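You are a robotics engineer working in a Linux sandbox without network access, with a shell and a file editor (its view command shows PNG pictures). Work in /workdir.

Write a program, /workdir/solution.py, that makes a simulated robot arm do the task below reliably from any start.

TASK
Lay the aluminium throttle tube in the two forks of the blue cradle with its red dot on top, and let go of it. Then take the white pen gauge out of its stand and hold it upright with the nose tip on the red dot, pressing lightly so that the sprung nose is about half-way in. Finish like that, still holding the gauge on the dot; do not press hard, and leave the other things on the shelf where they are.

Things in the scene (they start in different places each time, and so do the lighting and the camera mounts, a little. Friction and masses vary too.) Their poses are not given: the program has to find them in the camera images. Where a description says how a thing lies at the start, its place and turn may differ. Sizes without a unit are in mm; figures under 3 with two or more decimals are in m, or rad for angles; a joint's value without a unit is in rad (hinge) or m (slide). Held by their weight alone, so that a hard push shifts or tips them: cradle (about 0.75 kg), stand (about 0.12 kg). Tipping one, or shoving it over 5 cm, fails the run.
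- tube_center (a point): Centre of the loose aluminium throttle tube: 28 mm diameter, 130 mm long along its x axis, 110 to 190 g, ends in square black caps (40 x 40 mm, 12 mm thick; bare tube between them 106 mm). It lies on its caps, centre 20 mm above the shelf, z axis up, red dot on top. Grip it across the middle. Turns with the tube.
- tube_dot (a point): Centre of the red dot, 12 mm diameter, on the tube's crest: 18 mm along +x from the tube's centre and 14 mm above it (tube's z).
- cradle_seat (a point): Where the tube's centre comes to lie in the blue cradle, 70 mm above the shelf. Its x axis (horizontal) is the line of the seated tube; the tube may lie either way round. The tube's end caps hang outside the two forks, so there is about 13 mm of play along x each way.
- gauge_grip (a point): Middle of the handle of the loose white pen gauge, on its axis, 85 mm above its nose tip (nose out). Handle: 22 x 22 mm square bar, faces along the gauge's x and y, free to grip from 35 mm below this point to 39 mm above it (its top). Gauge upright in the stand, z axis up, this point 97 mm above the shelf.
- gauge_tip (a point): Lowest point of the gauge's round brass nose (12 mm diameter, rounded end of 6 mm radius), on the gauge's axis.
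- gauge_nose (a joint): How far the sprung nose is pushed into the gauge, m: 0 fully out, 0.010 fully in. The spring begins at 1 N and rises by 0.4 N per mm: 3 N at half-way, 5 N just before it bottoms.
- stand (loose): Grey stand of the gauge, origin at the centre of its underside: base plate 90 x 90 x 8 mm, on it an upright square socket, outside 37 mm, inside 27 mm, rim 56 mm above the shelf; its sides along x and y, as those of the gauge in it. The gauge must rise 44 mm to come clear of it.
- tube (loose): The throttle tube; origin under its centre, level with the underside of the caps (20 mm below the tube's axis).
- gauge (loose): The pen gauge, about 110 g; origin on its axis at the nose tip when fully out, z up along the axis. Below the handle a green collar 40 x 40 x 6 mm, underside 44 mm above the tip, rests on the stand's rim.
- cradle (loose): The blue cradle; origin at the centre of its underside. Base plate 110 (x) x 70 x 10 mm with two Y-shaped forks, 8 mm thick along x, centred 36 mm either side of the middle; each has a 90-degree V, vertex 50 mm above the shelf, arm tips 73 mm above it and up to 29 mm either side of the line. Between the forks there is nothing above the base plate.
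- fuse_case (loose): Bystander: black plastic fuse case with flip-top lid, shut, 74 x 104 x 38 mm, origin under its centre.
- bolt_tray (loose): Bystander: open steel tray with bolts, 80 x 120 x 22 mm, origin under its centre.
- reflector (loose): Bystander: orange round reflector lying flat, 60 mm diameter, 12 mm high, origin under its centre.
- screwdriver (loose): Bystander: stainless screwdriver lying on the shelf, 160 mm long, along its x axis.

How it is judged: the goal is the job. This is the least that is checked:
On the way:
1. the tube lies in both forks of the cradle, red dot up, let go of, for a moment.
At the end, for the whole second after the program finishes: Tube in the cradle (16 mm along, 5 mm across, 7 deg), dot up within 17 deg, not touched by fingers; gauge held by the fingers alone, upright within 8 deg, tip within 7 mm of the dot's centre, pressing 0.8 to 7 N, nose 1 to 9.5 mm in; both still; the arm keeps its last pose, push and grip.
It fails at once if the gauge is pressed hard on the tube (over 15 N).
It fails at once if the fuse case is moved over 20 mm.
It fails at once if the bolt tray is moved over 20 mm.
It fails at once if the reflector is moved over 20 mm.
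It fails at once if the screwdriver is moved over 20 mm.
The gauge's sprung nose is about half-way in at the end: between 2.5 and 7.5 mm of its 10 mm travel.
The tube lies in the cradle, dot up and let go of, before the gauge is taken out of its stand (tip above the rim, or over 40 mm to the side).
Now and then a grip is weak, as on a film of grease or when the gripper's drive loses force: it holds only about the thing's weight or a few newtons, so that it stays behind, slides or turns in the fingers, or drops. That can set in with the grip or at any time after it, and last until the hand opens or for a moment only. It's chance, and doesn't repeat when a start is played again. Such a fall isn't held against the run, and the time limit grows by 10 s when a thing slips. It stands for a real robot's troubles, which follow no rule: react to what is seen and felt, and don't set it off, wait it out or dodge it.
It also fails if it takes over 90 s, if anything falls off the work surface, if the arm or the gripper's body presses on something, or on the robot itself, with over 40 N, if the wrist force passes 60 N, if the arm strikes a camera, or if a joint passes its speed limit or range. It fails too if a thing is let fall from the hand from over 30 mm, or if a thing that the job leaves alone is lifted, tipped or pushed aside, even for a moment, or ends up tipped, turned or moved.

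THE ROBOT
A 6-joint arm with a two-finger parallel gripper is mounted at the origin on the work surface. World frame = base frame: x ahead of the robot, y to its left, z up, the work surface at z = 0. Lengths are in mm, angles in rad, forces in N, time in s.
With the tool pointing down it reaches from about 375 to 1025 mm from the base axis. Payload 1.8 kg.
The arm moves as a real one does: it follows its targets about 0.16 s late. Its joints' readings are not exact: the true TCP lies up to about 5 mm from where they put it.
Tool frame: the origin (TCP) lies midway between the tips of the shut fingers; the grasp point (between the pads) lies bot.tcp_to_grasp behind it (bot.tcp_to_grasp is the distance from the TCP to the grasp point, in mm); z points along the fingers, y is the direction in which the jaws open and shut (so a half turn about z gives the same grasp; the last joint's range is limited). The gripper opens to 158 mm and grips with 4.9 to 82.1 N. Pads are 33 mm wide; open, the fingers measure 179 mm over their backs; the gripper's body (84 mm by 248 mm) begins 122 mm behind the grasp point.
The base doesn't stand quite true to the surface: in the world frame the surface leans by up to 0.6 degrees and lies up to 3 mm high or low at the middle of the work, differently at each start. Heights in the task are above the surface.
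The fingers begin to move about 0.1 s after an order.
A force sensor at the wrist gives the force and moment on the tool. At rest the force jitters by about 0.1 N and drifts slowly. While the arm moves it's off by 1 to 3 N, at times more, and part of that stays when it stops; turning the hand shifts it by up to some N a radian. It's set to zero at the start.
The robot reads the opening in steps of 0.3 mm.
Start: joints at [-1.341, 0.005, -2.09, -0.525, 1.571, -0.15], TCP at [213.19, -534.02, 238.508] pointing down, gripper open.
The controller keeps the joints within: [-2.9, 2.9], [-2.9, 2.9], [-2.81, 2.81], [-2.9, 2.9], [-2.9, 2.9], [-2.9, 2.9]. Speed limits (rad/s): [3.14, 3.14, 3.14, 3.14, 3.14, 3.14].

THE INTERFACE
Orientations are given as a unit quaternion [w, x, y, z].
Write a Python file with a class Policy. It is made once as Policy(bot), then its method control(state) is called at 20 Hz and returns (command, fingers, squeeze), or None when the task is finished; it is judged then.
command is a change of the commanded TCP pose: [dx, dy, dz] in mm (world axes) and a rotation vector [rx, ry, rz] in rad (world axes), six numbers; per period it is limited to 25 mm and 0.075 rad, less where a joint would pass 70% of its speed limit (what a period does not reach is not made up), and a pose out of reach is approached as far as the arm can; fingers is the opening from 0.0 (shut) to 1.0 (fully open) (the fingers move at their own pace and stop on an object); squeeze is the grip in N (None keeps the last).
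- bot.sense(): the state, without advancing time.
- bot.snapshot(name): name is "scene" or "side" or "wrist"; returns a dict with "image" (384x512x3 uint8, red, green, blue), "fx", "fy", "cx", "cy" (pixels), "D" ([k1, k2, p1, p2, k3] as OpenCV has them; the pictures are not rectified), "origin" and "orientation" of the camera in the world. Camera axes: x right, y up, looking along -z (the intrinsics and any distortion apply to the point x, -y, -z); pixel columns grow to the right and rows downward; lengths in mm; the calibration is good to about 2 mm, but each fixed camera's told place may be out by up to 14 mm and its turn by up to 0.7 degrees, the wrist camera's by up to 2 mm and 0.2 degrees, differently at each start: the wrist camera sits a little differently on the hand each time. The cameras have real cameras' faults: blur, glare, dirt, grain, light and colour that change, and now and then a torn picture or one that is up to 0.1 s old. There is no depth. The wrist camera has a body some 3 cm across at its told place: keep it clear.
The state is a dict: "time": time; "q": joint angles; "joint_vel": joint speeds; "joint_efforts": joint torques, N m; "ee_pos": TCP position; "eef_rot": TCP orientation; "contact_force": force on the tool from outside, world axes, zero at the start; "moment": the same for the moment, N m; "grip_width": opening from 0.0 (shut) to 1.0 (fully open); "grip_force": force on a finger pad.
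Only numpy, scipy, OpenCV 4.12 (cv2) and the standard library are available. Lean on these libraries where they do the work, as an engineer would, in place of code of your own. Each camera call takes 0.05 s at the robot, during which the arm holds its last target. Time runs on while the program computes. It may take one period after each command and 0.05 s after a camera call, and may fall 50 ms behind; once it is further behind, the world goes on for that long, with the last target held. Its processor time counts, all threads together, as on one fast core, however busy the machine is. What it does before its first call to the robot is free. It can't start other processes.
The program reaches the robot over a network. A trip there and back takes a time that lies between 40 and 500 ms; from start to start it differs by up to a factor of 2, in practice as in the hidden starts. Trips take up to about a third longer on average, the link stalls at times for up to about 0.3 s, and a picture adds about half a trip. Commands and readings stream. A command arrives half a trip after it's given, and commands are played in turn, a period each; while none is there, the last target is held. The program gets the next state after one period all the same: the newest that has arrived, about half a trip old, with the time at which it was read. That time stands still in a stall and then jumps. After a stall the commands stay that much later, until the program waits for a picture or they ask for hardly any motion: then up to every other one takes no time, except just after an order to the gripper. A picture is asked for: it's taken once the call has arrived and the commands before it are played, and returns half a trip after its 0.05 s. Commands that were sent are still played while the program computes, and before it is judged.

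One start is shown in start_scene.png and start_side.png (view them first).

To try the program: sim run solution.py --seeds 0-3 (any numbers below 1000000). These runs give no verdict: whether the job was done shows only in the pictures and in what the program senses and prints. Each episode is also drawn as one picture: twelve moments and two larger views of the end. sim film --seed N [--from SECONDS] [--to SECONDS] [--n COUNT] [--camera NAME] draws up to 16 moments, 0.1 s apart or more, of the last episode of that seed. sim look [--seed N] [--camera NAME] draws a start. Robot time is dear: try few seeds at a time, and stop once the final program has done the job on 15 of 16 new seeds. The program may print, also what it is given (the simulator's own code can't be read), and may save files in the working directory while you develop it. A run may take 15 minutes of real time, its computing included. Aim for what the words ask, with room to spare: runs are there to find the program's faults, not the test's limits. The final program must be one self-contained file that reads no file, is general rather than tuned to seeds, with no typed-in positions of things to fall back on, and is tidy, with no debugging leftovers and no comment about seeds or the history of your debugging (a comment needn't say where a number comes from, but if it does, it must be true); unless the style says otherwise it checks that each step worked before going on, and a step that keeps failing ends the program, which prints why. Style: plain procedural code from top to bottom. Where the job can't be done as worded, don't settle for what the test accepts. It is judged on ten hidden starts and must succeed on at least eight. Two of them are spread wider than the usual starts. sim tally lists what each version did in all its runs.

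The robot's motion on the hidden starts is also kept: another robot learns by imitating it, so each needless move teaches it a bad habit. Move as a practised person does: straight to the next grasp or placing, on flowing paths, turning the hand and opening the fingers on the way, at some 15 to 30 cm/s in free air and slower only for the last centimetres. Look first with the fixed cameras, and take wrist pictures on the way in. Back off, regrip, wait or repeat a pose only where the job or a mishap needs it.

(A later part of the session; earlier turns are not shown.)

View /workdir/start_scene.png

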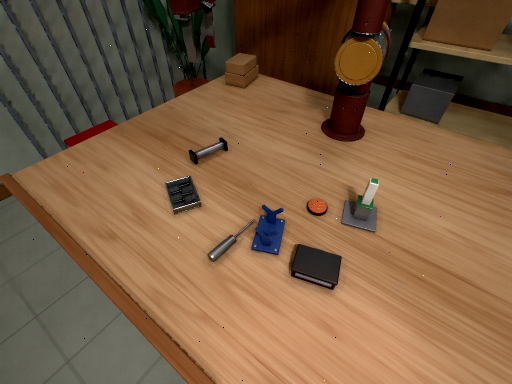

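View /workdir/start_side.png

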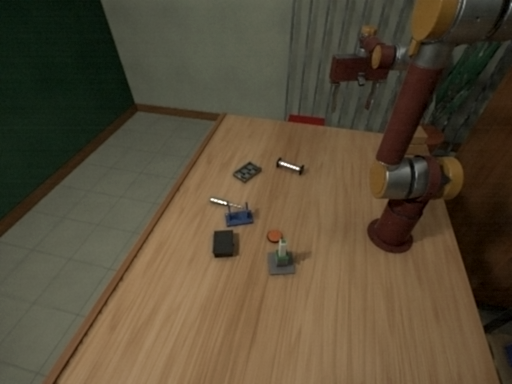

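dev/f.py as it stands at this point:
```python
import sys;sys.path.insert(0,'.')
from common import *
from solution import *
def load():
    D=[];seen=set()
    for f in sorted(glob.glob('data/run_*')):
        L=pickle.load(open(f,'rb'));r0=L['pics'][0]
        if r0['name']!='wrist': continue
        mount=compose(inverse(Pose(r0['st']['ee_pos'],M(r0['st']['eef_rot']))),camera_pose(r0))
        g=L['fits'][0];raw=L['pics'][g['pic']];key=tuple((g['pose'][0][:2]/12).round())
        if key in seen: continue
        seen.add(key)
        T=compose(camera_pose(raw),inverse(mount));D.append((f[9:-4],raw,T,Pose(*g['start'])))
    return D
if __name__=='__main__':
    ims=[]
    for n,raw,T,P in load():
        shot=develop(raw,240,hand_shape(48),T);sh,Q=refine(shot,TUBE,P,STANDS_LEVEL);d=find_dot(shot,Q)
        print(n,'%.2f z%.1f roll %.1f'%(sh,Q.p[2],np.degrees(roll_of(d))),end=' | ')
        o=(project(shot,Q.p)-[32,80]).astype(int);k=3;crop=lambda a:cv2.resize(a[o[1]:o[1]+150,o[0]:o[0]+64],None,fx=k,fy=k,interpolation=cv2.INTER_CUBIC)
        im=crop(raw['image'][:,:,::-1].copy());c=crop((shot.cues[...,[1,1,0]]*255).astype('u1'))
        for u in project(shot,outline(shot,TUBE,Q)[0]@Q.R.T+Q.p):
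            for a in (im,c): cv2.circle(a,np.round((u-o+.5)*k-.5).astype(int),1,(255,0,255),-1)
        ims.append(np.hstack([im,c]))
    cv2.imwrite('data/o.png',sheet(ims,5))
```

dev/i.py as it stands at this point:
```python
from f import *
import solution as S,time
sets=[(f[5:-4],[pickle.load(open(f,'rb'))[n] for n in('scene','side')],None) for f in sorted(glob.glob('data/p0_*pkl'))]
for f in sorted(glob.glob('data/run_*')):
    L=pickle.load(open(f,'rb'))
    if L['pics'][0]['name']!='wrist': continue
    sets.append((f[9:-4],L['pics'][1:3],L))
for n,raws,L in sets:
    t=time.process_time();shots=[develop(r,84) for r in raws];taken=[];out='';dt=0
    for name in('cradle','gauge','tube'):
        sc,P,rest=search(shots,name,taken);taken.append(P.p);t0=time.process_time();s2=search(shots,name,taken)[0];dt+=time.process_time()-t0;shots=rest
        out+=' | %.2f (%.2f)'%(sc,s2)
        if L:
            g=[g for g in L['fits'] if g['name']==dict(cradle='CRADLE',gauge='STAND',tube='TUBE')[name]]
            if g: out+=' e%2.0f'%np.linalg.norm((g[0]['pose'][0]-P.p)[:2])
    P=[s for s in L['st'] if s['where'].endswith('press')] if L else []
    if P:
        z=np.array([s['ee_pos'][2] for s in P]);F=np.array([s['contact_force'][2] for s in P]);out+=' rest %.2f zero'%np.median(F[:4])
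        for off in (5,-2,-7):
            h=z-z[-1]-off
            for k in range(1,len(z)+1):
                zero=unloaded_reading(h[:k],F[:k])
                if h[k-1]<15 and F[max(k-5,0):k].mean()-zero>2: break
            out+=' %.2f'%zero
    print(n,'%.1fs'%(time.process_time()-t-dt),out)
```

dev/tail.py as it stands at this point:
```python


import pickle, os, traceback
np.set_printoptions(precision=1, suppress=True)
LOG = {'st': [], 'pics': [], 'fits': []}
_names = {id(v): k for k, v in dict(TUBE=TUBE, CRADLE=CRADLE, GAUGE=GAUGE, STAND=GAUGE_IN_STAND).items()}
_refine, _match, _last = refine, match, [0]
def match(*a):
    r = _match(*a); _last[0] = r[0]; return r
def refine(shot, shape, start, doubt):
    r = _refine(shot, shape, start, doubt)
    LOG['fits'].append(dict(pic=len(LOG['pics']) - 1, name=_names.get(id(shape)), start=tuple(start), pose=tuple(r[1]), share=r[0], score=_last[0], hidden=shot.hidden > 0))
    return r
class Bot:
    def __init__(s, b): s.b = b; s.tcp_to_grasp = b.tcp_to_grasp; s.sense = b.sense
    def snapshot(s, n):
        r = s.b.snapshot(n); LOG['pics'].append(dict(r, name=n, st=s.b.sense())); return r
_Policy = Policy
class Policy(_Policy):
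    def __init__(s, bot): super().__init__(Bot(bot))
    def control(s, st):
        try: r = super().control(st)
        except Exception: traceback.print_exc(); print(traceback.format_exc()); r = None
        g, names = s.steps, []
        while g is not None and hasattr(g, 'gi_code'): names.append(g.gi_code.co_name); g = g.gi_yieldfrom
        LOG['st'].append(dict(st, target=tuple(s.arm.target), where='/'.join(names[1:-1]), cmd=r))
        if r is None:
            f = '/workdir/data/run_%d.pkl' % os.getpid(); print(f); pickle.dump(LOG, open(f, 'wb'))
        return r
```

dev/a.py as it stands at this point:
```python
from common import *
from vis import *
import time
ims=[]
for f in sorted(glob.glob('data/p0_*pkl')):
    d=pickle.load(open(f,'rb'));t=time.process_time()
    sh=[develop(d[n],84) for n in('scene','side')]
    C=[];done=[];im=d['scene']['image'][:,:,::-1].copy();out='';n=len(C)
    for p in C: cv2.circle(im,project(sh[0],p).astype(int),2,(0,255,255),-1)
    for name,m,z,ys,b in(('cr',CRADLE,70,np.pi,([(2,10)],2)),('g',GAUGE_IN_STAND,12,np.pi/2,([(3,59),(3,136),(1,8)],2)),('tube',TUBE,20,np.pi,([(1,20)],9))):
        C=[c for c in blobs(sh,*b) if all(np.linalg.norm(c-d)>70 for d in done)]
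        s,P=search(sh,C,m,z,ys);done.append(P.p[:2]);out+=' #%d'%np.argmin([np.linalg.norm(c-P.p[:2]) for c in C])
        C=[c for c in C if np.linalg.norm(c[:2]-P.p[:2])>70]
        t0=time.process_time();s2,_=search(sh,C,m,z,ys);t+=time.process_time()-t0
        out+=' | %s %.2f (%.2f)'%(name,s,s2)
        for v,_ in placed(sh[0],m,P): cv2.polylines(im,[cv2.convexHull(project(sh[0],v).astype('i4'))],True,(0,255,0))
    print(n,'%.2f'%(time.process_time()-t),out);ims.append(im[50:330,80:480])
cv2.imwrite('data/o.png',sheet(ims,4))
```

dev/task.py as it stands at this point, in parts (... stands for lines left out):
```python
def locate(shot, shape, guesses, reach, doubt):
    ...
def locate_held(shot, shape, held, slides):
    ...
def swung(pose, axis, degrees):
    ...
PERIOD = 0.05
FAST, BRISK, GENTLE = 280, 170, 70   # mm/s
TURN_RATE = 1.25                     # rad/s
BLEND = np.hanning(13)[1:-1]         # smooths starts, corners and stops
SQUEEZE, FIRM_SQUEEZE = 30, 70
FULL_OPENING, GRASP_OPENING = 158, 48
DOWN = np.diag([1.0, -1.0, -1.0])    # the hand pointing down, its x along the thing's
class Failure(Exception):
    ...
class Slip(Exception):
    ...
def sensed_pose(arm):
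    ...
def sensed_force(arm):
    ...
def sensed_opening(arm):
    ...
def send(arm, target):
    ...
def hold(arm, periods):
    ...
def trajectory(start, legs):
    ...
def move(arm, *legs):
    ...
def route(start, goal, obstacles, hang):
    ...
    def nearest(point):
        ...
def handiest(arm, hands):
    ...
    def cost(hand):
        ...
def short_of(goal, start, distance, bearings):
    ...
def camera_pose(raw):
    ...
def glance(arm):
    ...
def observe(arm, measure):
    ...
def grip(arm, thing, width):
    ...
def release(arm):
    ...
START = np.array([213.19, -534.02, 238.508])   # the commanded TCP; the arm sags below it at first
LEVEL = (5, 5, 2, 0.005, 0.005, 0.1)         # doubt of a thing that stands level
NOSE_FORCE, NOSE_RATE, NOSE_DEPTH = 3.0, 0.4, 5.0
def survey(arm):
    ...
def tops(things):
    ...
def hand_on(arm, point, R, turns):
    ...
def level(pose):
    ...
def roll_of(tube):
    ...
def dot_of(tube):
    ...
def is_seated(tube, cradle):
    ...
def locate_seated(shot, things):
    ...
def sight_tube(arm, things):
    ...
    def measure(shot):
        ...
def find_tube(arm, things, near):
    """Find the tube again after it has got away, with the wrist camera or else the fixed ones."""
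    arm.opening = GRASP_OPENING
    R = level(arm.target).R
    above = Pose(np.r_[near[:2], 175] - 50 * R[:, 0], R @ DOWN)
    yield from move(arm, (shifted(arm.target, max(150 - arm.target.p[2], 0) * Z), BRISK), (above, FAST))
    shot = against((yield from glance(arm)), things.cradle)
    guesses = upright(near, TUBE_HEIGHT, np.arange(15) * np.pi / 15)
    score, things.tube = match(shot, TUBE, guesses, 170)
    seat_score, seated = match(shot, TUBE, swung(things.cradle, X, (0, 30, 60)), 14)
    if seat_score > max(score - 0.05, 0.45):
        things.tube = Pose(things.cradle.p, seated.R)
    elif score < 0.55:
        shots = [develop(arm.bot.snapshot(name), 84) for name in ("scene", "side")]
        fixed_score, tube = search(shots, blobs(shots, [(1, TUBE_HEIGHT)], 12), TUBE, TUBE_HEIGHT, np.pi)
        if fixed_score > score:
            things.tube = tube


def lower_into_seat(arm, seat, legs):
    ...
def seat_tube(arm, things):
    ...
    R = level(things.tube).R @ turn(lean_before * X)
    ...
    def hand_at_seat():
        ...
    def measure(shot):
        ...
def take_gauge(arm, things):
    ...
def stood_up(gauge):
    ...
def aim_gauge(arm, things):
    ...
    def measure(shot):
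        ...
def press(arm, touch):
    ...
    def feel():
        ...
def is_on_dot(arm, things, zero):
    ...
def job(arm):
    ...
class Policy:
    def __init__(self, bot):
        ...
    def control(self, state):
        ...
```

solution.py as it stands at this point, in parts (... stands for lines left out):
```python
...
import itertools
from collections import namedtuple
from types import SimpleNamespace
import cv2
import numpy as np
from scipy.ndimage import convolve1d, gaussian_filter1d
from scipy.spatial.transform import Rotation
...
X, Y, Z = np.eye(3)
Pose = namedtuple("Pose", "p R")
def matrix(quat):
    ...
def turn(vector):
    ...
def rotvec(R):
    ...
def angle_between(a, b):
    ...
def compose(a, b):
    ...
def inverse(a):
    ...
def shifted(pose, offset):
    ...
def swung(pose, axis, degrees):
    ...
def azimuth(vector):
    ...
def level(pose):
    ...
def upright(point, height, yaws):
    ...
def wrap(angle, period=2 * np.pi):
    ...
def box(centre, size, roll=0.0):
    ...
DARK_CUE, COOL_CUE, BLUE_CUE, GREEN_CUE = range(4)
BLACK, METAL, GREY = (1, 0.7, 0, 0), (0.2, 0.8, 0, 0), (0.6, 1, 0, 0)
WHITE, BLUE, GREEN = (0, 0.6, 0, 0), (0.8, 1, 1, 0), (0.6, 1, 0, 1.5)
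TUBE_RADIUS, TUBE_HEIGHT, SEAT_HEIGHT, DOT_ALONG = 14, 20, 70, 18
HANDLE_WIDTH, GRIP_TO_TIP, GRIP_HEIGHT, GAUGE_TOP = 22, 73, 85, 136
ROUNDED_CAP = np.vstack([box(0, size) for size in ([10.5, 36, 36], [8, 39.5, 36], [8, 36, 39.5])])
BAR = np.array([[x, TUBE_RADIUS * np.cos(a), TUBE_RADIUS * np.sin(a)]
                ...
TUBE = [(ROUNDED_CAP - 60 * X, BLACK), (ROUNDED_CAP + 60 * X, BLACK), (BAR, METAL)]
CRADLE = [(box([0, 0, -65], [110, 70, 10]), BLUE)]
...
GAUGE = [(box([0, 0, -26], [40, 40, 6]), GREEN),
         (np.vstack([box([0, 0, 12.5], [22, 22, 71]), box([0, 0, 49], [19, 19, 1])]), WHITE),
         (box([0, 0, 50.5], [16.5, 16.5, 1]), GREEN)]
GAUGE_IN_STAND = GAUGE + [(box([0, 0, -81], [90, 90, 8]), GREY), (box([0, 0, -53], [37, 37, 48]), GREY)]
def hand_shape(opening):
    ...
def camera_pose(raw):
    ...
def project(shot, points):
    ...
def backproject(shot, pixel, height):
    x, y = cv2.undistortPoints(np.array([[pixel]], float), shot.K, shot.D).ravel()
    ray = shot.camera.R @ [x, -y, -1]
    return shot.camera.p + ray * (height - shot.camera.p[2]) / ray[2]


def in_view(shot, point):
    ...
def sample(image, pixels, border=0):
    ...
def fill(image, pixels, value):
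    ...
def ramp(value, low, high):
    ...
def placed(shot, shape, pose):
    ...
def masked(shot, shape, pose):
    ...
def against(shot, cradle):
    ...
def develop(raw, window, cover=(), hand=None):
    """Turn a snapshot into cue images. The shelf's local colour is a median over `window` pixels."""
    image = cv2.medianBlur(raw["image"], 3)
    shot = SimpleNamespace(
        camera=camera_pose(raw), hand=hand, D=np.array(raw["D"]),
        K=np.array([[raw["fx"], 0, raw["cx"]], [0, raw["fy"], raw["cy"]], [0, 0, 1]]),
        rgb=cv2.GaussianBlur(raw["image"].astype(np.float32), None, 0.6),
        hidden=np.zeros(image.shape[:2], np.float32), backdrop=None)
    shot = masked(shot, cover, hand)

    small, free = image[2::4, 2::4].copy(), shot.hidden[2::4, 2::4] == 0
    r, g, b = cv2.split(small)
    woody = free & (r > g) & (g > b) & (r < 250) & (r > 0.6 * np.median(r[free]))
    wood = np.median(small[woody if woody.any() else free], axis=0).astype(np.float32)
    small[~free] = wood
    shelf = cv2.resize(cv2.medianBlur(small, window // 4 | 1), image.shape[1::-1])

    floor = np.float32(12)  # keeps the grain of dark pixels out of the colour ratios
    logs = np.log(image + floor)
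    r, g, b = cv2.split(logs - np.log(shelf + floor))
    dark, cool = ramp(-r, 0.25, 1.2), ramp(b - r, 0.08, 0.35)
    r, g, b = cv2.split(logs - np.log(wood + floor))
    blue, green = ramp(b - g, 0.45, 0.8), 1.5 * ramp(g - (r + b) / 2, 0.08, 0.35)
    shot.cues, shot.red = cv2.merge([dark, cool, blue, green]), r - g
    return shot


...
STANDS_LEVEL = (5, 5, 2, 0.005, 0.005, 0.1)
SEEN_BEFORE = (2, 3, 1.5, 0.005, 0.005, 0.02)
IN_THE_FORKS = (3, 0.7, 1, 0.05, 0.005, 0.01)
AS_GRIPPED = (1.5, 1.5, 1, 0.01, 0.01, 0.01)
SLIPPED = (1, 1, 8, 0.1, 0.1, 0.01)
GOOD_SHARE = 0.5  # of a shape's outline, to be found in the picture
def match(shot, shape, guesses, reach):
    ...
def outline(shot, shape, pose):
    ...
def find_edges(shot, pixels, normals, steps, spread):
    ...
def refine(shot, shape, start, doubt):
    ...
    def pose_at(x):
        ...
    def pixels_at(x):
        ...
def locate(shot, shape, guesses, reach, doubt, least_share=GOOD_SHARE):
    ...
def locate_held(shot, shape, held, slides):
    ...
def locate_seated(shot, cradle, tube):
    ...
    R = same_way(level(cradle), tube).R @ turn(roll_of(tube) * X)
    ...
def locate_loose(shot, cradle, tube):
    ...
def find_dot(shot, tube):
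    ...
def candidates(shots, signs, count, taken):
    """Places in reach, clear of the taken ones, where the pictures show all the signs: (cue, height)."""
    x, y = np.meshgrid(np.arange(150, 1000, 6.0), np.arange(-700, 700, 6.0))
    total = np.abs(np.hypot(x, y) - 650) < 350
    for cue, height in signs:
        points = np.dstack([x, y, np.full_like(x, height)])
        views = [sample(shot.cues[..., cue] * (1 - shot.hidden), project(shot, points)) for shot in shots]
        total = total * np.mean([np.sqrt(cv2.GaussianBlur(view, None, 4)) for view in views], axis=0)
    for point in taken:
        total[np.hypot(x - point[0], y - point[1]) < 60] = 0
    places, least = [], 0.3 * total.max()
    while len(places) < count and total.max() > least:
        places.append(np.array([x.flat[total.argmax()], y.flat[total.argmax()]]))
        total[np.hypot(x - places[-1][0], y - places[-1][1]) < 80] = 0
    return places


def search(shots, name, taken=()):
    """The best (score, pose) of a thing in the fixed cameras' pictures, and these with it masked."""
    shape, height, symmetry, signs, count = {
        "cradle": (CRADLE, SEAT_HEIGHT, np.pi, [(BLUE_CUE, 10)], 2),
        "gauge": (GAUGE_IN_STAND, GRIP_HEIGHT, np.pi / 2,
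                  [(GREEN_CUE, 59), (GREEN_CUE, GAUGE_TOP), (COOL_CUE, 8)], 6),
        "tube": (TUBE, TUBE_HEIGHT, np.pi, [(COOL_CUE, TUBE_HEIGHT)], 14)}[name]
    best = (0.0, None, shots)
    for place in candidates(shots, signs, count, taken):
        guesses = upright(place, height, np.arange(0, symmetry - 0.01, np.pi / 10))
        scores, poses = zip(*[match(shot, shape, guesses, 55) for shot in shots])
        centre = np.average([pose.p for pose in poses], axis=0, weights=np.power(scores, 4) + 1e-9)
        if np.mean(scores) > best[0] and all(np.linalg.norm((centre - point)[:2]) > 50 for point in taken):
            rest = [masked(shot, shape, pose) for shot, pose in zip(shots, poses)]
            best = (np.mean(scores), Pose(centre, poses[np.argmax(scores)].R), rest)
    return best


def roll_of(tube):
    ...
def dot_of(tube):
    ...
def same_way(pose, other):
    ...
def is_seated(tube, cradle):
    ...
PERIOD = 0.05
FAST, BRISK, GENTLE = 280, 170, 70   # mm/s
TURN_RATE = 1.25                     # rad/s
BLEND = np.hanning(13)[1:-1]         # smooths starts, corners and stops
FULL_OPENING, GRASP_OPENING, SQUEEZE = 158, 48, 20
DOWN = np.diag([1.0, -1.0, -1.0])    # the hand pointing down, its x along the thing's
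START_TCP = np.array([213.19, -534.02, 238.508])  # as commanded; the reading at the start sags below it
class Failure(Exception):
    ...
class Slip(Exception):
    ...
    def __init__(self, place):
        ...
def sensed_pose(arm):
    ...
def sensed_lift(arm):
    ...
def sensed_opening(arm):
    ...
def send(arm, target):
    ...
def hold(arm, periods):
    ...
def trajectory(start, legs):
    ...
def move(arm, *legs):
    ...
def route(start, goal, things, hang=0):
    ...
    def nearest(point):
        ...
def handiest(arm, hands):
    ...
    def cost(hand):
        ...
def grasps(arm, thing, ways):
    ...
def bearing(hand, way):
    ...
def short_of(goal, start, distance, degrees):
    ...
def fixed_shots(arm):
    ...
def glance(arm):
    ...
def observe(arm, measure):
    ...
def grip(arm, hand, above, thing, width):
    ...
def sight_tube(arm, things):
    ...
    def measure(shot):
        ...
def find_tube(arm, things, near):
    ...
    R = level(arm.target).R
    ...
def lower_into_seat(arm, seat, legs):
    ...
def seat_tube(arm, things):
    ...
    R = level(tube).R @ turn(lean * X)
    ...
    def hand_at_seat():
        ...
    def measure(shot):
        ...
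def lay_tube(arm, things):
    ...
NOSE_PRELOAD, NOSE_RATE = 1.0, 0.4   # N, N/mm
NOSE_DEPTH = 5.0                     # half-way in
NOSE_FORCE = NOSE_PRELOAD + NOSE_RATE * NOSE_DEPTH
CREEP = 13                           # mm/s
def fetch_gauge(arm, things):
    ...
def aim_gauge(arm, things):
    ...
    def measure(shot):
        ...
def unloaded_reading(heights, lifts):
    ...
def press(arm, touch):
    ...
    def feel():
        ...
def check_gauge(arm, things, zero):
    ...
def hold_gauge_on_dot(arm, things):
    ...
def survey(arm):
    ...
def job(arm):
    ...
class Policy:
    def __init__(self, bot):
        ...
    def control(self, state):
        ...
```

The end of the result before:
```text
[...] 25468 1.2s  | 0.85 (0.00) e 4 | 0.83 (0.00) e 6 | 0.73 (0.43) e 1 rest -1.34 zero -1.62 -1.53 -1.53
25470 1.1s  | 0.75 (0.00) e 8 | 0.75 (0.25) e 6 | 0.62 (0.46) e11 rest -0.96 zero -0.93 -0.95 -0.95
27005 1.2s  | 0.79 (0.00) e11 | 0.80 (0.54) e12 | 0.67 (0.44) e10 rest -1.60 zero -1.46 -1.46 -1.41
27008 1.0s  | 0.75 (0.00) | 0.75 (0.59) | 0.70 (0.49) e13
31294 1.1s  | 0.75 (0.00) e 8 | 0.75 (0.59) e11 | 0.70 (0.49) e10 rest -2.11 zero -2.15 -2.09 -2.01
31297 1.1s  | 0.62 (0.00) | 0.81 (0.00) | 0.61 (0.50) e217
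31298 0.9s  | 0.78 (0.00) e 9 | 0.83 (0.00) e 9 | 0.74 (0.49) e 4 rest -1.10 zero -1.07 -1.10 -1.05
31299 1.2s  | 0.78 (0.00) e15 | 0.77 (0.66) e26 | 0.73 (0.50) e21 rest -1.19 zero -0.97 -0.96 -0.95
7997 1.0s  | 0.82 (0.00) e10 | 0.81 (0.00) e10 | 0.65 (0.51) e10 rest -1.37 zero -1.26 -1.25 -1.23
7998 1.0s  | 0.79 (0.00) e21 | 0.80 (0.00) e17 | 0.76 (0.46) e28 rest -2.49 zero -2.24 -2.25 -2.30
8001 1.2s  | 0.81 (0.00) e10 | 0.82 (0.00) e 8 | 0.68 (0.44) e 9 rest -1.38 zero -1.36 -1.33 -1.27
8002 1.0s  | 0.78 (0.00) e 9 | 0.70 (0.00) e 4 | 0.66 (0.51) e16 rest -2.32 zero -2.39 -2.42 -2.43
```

```bash
cd /workdir; python3 - <<'E'
def rep(a,b):
    global s
    assert a in s,a
    s=s.replace(a,b)
s=open('solution.py').read()
rep("    return shot\n\n\n# ---------------------------------------------------------------- finding","""    r, _, b = cv2.split(np.log(shelf + floor) - np.log(wood + floor))
    shot.on_shelf = ((b - r < 0.3) & (r > -1.2) | (r > 0.1)).astype(np.float32)
    return shot


# ---------------------------------------------------------------- finding""")
rep("""    total = np.abs(np.hypot(x, y) - 650) < 350
""","""    ground = np.dstack([x, y, 0 * x])
    total = np.abs(np.hypot(x, y) - 650) < 350
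    total = total * np.mean([sample(shot.on_shelf, project(shot, ground)) for shot in shots], axis=0) ** 2
""")
rep("        points = np.dstack([x, y, np.full_like(x, height)])\n","        points = ground + height * Z\n")
rep("""        total = total * np.mean([np.sqrt(cv2.GaussianBlur(view, None, 4)) for view in views], axis=0)
""","""        total *= np.mean([np.sqrt(cv2.GaussianBlur(view, None, 4)) for view in views], axis=0) ** (1 / len(signs))
""")
rep("(COOL_CUE, 8)], 6)","(COOL_CUE, 8)], 5)")
rep("Places in reach, clear of the taken ones, where the pictures show all the signs: (cue, height).","Places on the shelf, clear of the taken ones, that show all the signs, each a (cue, height).")
open('solution.py','w').write(s)
s=open('dev/i.py').read()
rep("sc,P,rest=search(shots,name,taken);","sc,P,rest=search(shots,name,taken);out+=' #%d/%d'%(np.argmin([np.linalg.norm(c-P.p[:2]) for c in C[0]]),len(C[0]));")
rep("sets=[","C=[0];_c=S.candidates\ndef c(*a):\n    C[0]=_c(*a);return C[0]\nS.candidates=c\nsets=[")
rep("    if P:\n","    if 0:\n")
open('dev/i.py','w').write(s)
E
cd dev; python3 i.py
```

```text
p0_0_1122 1.4s  #0/2 | 0.79 (0.00) #0/4 | 0.77 (0.64) #2/9 | 0.67 (0.48)
p0_1_1125 1.7s  #0/2 | 0.82 (0.00) #0/3 | 0.80 (0.58) #5/11 | 0.64 (0.51)
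p0_9_1481 1.6s  #0/2 | 0.79 (0.00) #0/3 | 0.80 (0.02) #1/13 | 0.75 (0.46)
p0_9_1483 1.3s  #0/2 | 0.81 (0.00) #0/3 | 0.82 (0.53) #2/7 | 0.68 (0.44)
p0_9_1486 1.6s  #0/2 | 0.78 (0.00) #0/3 | 0.69 (0.56) #2/12 | 0.66 (0.50)
p0_9_1487 1.8s  #0/2 | 0.81 (0.00) #4/5 | 0.77 (0.42) #6/14 | 0.62 (0.43)
p0_9_1846 1.8s  #0/2 | 0.76 (0.00) #2/5 | 0.76 (0.32) #2/14 | 0.61 (0.51)
p0_9_1901 1.5s  #0/2 | 0.86 (0.00) #0/3 | 0.87 (0.22) #2/12 | 0.75 (0.47)
p0_9_1904 1.6s  #0/2 | 0.79 (0.00) #1/5 | 0.64 (0.25) #2/14 | 0.78 (0.46)
p0_9_1907 1.6s  #0/2 | 0.82 (0.00) #0/5 | 0.80 (0.28) #2/10 | 0.65 (0.48)
p0_9_2223 1.8s  #0/2 | 0.82 (0.00) #2/5 | 0.34 (0.23) #3/14 | 0.64 (0.48)
p0_9_2257 2.1s  #0/2 | 0.78 (0.00) #0/5 | 0.76 (0.47) #2/14 | 0.73 (0.48)
p0_9_2289 1.8s  #0/2 | 0.69 (0.00) #0/3 | 0.79 (0.00) #3/13 | 0.72 (0.50)
p0_9_2339 1.7s  #0/2 | 0.86 (0.00) #0/2 | 0.83 (0.00) #2/12 | 0.73 (0.44)
p0_9_2618 1.8s  #0/2 | 0.79 (0.00) #0/5 | 0.78 (0.60) #2/14 | 0.70 (0.45)
p0_9_2630 1.8s  #0/2 | 0.75 (0.00) #0/3 | 0.76 (0.59) #2/14 | 0.70 (0.49)
1158 1.7s  #0/2 | 0.76 (0.00) e 5 #4/5 | 0.69 (0.33) e 5 #2/14 | 0.70 (0.47) e 6
12287 1.3s  #0/2 | 0.81 (0.00) e 5 #4/5 | 0.77 (0.38) e 5 #4/13 | 0.61 (0.44) e 6
12290 1.8s  #0/2 | 0.75 (0.00) e 8 #2/5 | 0.75 (0.25) e 6 #2/14 | 0.62 (0.46) e11
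12291 1.7s  #0/2 | 0.80 (0.00) e13 #1/5 | 0.65 (0.25) e22 #2/14 | 0.78 (0.46) e12
12292 1.6s  #0/2 | 0.86 (0.00) e 6 #0/3 | 0.87 (0.22) e11 #2/12 | 0.75 (0.47) e 4
1269 2.1s  #0/2 | 0.80 (0.00) e10 #0/5 | 0.76 (0.56) e13 #2/14 | 0.69 (0.54) e11
1418 1.8s  #0/2 | 0.83 (0.00) e 6 #1/5 | 0.82 (0.26) e15 #2/12 | 0.75 (0.49) e 8
14230 1.4s  #0/2 | 0.83 (0.00) e14 #0/2 | 0.80 (0.67) e13 #2/10 | 0.67 (0.49) e17
14438 1.8s  #0/2 | 0.82 (0.00) e10 #2/5 | 0.35 (0.30) e957 #3/14 | 0.66 (0.50) e13
14527 1.9s  #0/2 | 0.79 (0.00) e13 #0/5 | 0.75 (0.46) e14 #2/14 | 0.75 (0.44) e 7
14998 1.9s  #0/2 | 0.69 (0.00) e13 #0/3 | 0.79 (0.00) e 9 #4/14 | 0.71 (0.53) e14
1820 1.2s  #0/2 | 0.80 (0.00) e 7 #0/2 | 0.81 (0.00) e 8 #1/8 | 0.77 (0.46) e 8
21386 1.5s  #0/2 | 0.79 (0.00) e21 #0/3 | 0.80 (0.02) e17 #1/13 | 0.76 (0.46) e28
21387 1.4s  #0/2 | 0.81 (0.00) e10 #0/3 | 0.82 (0.54) e 9 #2/8 | 0.68 (0.44) e 9
23117 1.5s  #0/2 | 0.86 (0.00) e 6 #0/3 | 0.87 (0.22) e11 #2/12 | 0.75 (0.47) e 6
23118 1.8s  #0/2 | 0.80 (0.00) e13 #1/5 | 0.65 (0.25) e22 #2/14 | 0.78 (0.46) e12
25466 2.0s  #0/2 | 0.79 (0.00) e13 #0/5 | 0.75 (0.46) e14 #2/14 | 0.75 (0.44) e 7
25467 1.5s  #0/2 | 0.83 (0.00) e14 #0/2 | 0.80 (0.67) e15 #2/10 | 0.67 (0.49) e17
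25468 1.9s  #0/2 | 0.85 (0.00) e 4 #0/2 | 0.83 (0.56) e 6 #2/14 | 0.73 (0.43) e 1
25470 1.8s  #0/2 | 0.75 (0.00) e 8 #2/5 | 0.75 (0.25) e 6 #2/14 | 0.62 (0.46) e11
27005 2.0s  #0/2 | 0.79 (0.00) e11 #0/5 | 0.80 (0.54) e12 #2/14 | 0.67 (0.44) e10
27008 1.8s  #0/2 | 0.75 (0.00) #0/3 | 0.75 (0.59) #2/14 | 0.70 (0.49) e13
31294 1.6s  #0/2 | 0.75 (0.00) e 8 #0/3 | 0.75 (0.59) e11 #2/14 | 0.70 (0.49) e10
31297 1.8s  #0/2 | 0.62 (0.00) #0/3 | 0.81 (0.32) #2/14 | 0.61 (0.50) e217
31298 1.3s  #0/2 | 0.78 (0.00) e 9 #0/2 | 0.83 (0.57) e 9 #2/11 | 0.74 (0.49) e 4
31299 1.7s  #0/2 | 0.78 (0.00) e15 #0/5 | 0.77 (0.66) e26 #2/14 | 0.73 (0.50) e21
7997 1.6s  #0/2 | 0.82 (0.00) e10 #0/3 | 0.81 (0.57) e10 #2/11 | 0.65 (0.51) e10
7998 1.2s  #0/2 | 0.79 (0.00) e21 #0/3 | 0.80 (0.02) e17 #1/13 | 0.76 (0.46) e28
8001 1.1s  #0/2 | 0.81 (0.00) e10 #0/3 | 0.82 (0.54) e 8 #2/8 | 0.68 (0.44) e 9
8002 1.4s  #0/2 | 0.78 (0.00) e 9 #0/4 | 0.70 (0.55) e 4 #2/12 | 0.66 (0.50) e16
```

```bash
cd /workdir/dev; cat > j.py <<'E'
from f import *
ims=[]
for n in (14438,1158,12287):
    L=pickle.load(open('data/run_%d.pkl'%n,'rb'));shots=[develop(r,84) for r in L['pics'][1:3]]
    C=candidates(shots,[(3,59),(3,136),(1,8)],8,[]);print(np.array(C).tolist())
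    for r,s in zip(L['pics'][1:3],shots):
        im=r['image'][:,:,::-1].copy();im[s.on_shelf==0]//=2;im[s.cues[...,3]>.5]=(0,255,0)
        for i,c in enumerate(C): cv2.putText(im,str(i),project(s,np.r_[c,0]).astype(int),0,.5,(255,0,255),2)
        ims.append(im)
cv2.imwrite('data/o.png',sheet(ims,2))
E
python3 j.py
```

View /workdir/data/o.png

```text
[[714.0, -700.0], [366.0, -700.0], [282.0, -700.0], [630.0, -700.0], [444.0, -682.0], [522.0, -700.0], [432.0, 194.0], [384.0, -622.0]]
[[354.0, -700.0], [270.0, -700.0], [438.0, -700.0], [720.0, -688.0], [534.0, -250.0], [516.0, -682.0], [390.0, -628.0], [306.0, -628.0]]
[[546.0, -700.0], [192.0, -700.0], [630.0, -700.0], [714.0, -700.0], [510.0, -250.0], [474.0, -664.0], [156.0, -628.0], [270.0, -682.0]]
```

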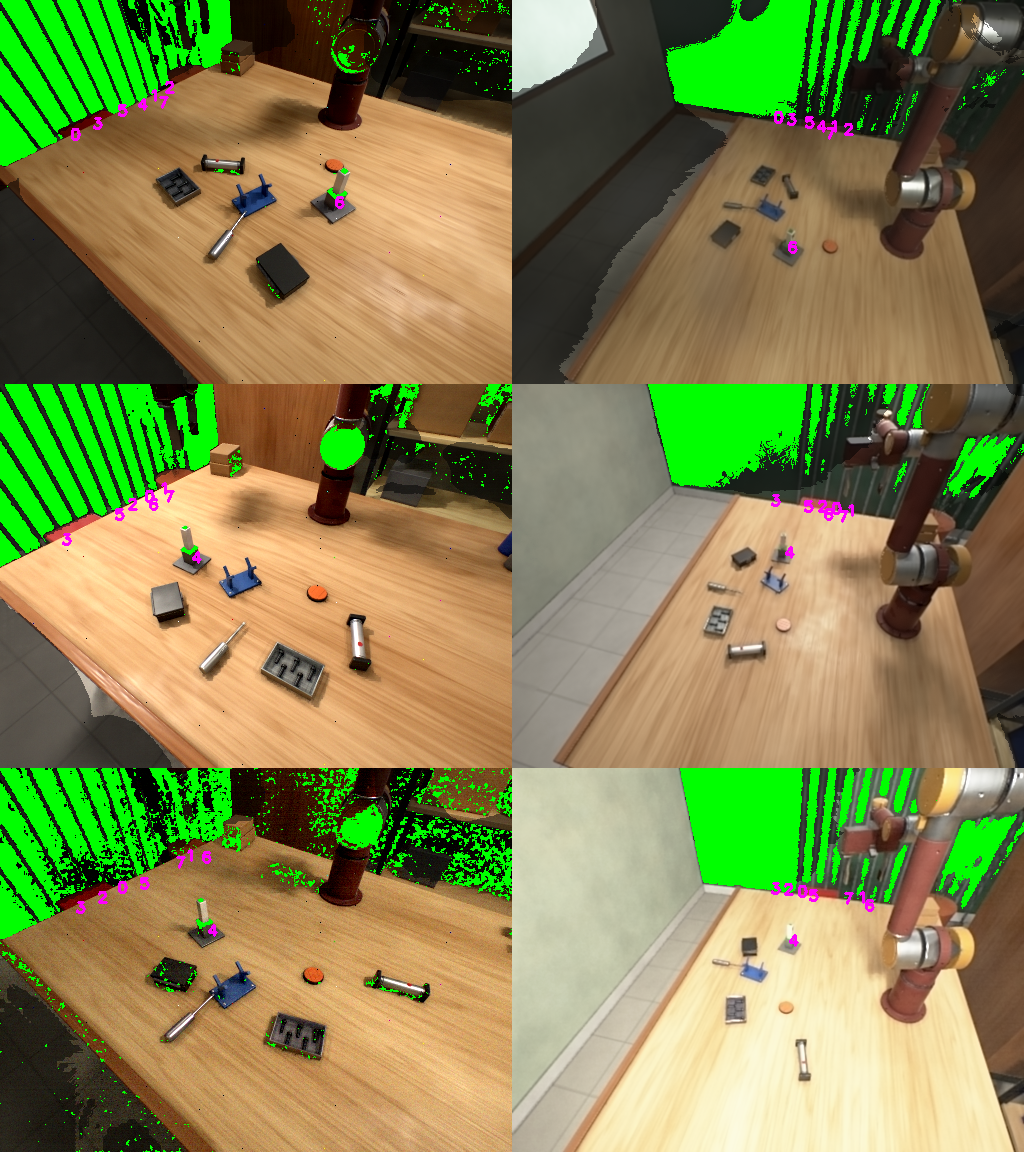

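```bash
cd /workdir; python3 - <<'E'
def rep(a,b):
    global s
    assert a in s,a
    s=s.replace(a,b)
def between(a,b,new):
    global s
    i=s.index(a);j=s.index(b,i);s=s[:i]+new+s[j:]
s=open('solution.py').read()
rep("""    shot.on_shelf = ((b - r < 0.3) & (r > -1.2) | (r > 0.1)).astype(np.float32)
""","""    shot.on_shelf = (b - r < 0.3) & (r > -1.2) | (r > 0.1)  # the local colour is woody, or overexposed
""")
between("    x, y = np.meshgrid(np.arange(150","    for point in taken:",'''    x, y = np.meshgrid(np.arange(150, 1000, 6.0), np.arange(-620, 620, 6.0))
    total = 1.0 * (np.abs(np.hypot(x, y) - 650) < 350)
    weights = [(1 - shot.hidden) * np.maximum(cv2.erode(np.float32(shot.on_shelf), np.ones((9, 9))), 0.01)
               for shot in shots]
    for cue, height in signs:
        points = np.dstack([x, y, np.full_like(x, height)])
        views = [cv2.GaussianBlur(sample(shot.cues[..., cue] * weight, project(shot, points)), None, 4)
                 for shot, weight in zip(shots, weights)]
        total *= np.sqrt(views).mean(0) ** (1 / len(signs))
''')
rep("TUBE_HEIGHT)], 14)","TUBE_HEIGHT)], 12)")
open('solution.py','w').write(s)
E
cd dev; python3 i.py
```

```text
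p0_0_1122 1.4s  #0/2 | 0.79 (0.00) #0/4 | 0.77 (0.65) #2/10 | 0.67 (0.48)
p0_1_1125 1.5s  #0/2 | 0.83 (0.00) #0/3 | 0.80 (0.58) #2/11 | 0.64 (0.51)
p0_9_1481 1.1s  #0/2 | 0.78 (0.00) #0/2 | 0.80 (0.67) #1/10 | 0.76 (0.46)
p0_9_1483 1.4s  #0/2 | 0.81 (0.00) #0/3 | 0.81 (0.00) #2/12 | 0.68 (0.45)
p0_9_1486 1.6s  #0/2 | 0.79 (0.00) #0/3 | 0.69 (0.56) #2/12 | 0.66 (0.50)
p0_9_1487 1.3s  #0/2 | 0.81 (0.00) #0/5 | 0.76 (0.60) #3/9 | 0.62 (0.44)
p0_9_1846 1.2s  #0/2 | 0.75 (0.00) #0/2 | 0.75 (0.65) #2/12 | 0.62 (0.46)
p0_9_1901 1.3s  #0/2 | 0.85 (0.00) #0/3 | 0.87 (0.23) #2/11 | 0.75 (0.46)
p0_9_1904 1.4s  #0/2 | 0.79 (0.00) #0/5 | 0.64 (0.63) #2/12 | 0.78 (0.46)
p0_9_1907 1.4s  #0/2 | 0.81 (0.00) #0/5 | 0.80 (0.28) #2/11 | 0.66 (0.49)
p0_9_2223 0.9s  #0/2 | 0.81 (0.00) #0/2 | 0.82 (0.65) #2/9 | 0.64 (0.48)
p0_9_2257 1.4s  #0/2 | 0.79 (0.00) #0/5 | 0.76 (0.58) #2/12 | 0.73 (0.47)
p0_9_2289 1.2s  #0/2 | 0.69 (0.00) #0/3 | 0.79 (0.00) #2/12 | 0.72 (0.52)
p0_9_2339 1.3s  #0/2 | 0.86 (0.00) #0/2 | 0.84 (0.00) #2/12 | 0.74 (0.43)
p0_9_2618 1.6s  #0/2 | 0.79 (0.00) #0/5 | 0.78 (0.60) #2/12 | 0.71 (0.45)
p0_9_2630 1.3s  #0/2 | 0.75 (0.00) #0/3 | 0.75 (0.59) #2/10 | 0.71 (0.49)
1158 1.2s  #0/2 | 0.76 (0.00) e 6 #0/2 | 0.69 (0.52) e 3 #2/10 | 0.70 (0.46) e 6
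12287 1.2s  #0/2 | 0.80 (0.00) e 6 #0/5 | 0.76 (0.60) e 8 #3/9 | 0.62 (0.44) e 5
12290 1.4s  #0/2 | 0.75 (0.00) e 8 #0/2 | 0.75 (0.61) e 9 #2/12 | 0.62 (0.45) e 9
12291 1.1s  #0/2 | 0.80 (0.00) e13 #0/3 | 0.65 (0.61) e18 #2/12 | 0.78 (0.46) e12
12292 1.3s  #0/2 | 0.85 (0.00) e 6 #0/3 | 0.87 (0.23) e10 #2/11 | 0.75 (0.46) e 2
1269 1.4s  #0/2 | 0.79 (0.00) e 8 #0/5 | 0.76 (0.55) e11 #2/12 | 0.68 (0.54) e 9
1418 1.4s  #0/2 | 0.83 (0.00) e 5 #0/3 | 0.83 (0.00) e14 #2/12 | 0.75 (0.50) e 8
14230 1.0s  #0/2 | 0.81 (0.00) e13 #0/2 | 0.80 (0.68) e14 #2/9 | 0.67 (0.47) e18
14438 1.0s  #0/2 | 0.82 (0.00) e11 #0/3 | 0.82 (0.64) e12 #2/9 | 0.66 (0.49) e14
14527 1.4s  #0/2 | 0.78 (0.00) e12 #0/5 | 0.75 (0.59) e13 #2/12 | 0.75 (0.44) e 7
14998 1.2s  #0/2 | 0.69 (0.00) e10 #0/3 | 0.79 (0.00) e10 #2/12 | 0.72 (0.50) e12
1820 1.0s  #0/2 | 0.80 (0.00) e 9 #0/2 | 0.81 (0.00) e 8 #1/8 | 0.78 (0.46) e 8
21386 1.1s  #0/2 | 0.79 (0.00) e20 #0/2 | 0.80 (0.00) e17 #1/10 | 0.76 (0.45) e25
21387 1.6s  #0/2 | 0.81 (0.00) e10 #0/3 | 0.82 (0.00) e 9 #2/12 | 0.68 (0.44) e 7
23117 1.5s  #0/2 | 0.85 (0.00) e 6 #0/3 | 0.87 (0.23) e10 #2/11 | 0.75 (0.46) e 4
23118 1.2s  #0/2 | 0.80 (0.00) e13 #0/3 | 0.65 (0.61) e18 #2/12 | 0.78 (0.46) e12
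25466 1.6s  #0/2 | 0.78 (0.00) e12 #0/5 | 0.75 (0.59) e13 #2/12 | 0.75 (0.44) e 8
25467 1.3s  #0/2 | 0.81 (0.00) e13 #0/2 | 0.80 (0.68) e16 #2/9 | 0.67 (0.47) e17
25468 1.5s  #0/2 | 0.86 (0.00) e 3 #0/2 | 0.83 (0.55) e 7 #2/12 | 0.74 (0.43) e 1
25470 1.1s  #0/2 | 0.75 (0.00) e 8 #0/2 | 0.75 (0.61) e 8 #2/12 | 0.62 (0.45) e 9
27005 1.8s  #0/2 | 0.79 (0.00) e 9 #0/5 | 0.80 (0.54) e13 #2/12 | 0.67 (0.44) e 9
27008 1.3s  #0/2 | 0.75 (0.00) #0/3 | 0.75 (0.59) #2/10 | 0.71 (0.49) e13
31294 1.1s  #0/2 | 0.75 (0.00) e 6 #0/3 | 0.75 (0.59) e11 #2/10 | 0.71 (0.49) e10
31297 1.2s  #0/2 | 0.62 (0.00) #0/3 | 0.81 (0.35) #2/12 | 0.61 (0.50) e216
31298 0.9s  #0/2 | 0.78 (0.00) e 9 #0/1 | 0.82 (0.63) e 9 #2/10 | 0.74 (0.48) e 5
31299 1.2s  #0/2 | 0.78 (0.00) e15 #0/5 | 0.76 (0.67) e26 #2/12 | 0.73 (0.50) e20
7997 1.2s  #0/2 | 0.82 (0.00) e11 #0/3 | 0.80 (0.57) e10 #2/12 | 0.65 (0.51) e10
7998 1.0s  #0/2 | 0.79 (0.00) e20 #0/2 | 0.80 (0.00) e17 #1/10 | 0.76 (0.45) e25
8001 1.2s  #0/2 | 0.81 (0.00) e10 #0/3 | 0.82 (0.00) e 8 #2/12 | 0.68 (0.44) e 7
8002 1.2s  #0/2 | 0.78 (0.00) e 8 #0/4 | 0.70 (0.56) e 3 #2/12 | 0.66 (0.51) e14
```

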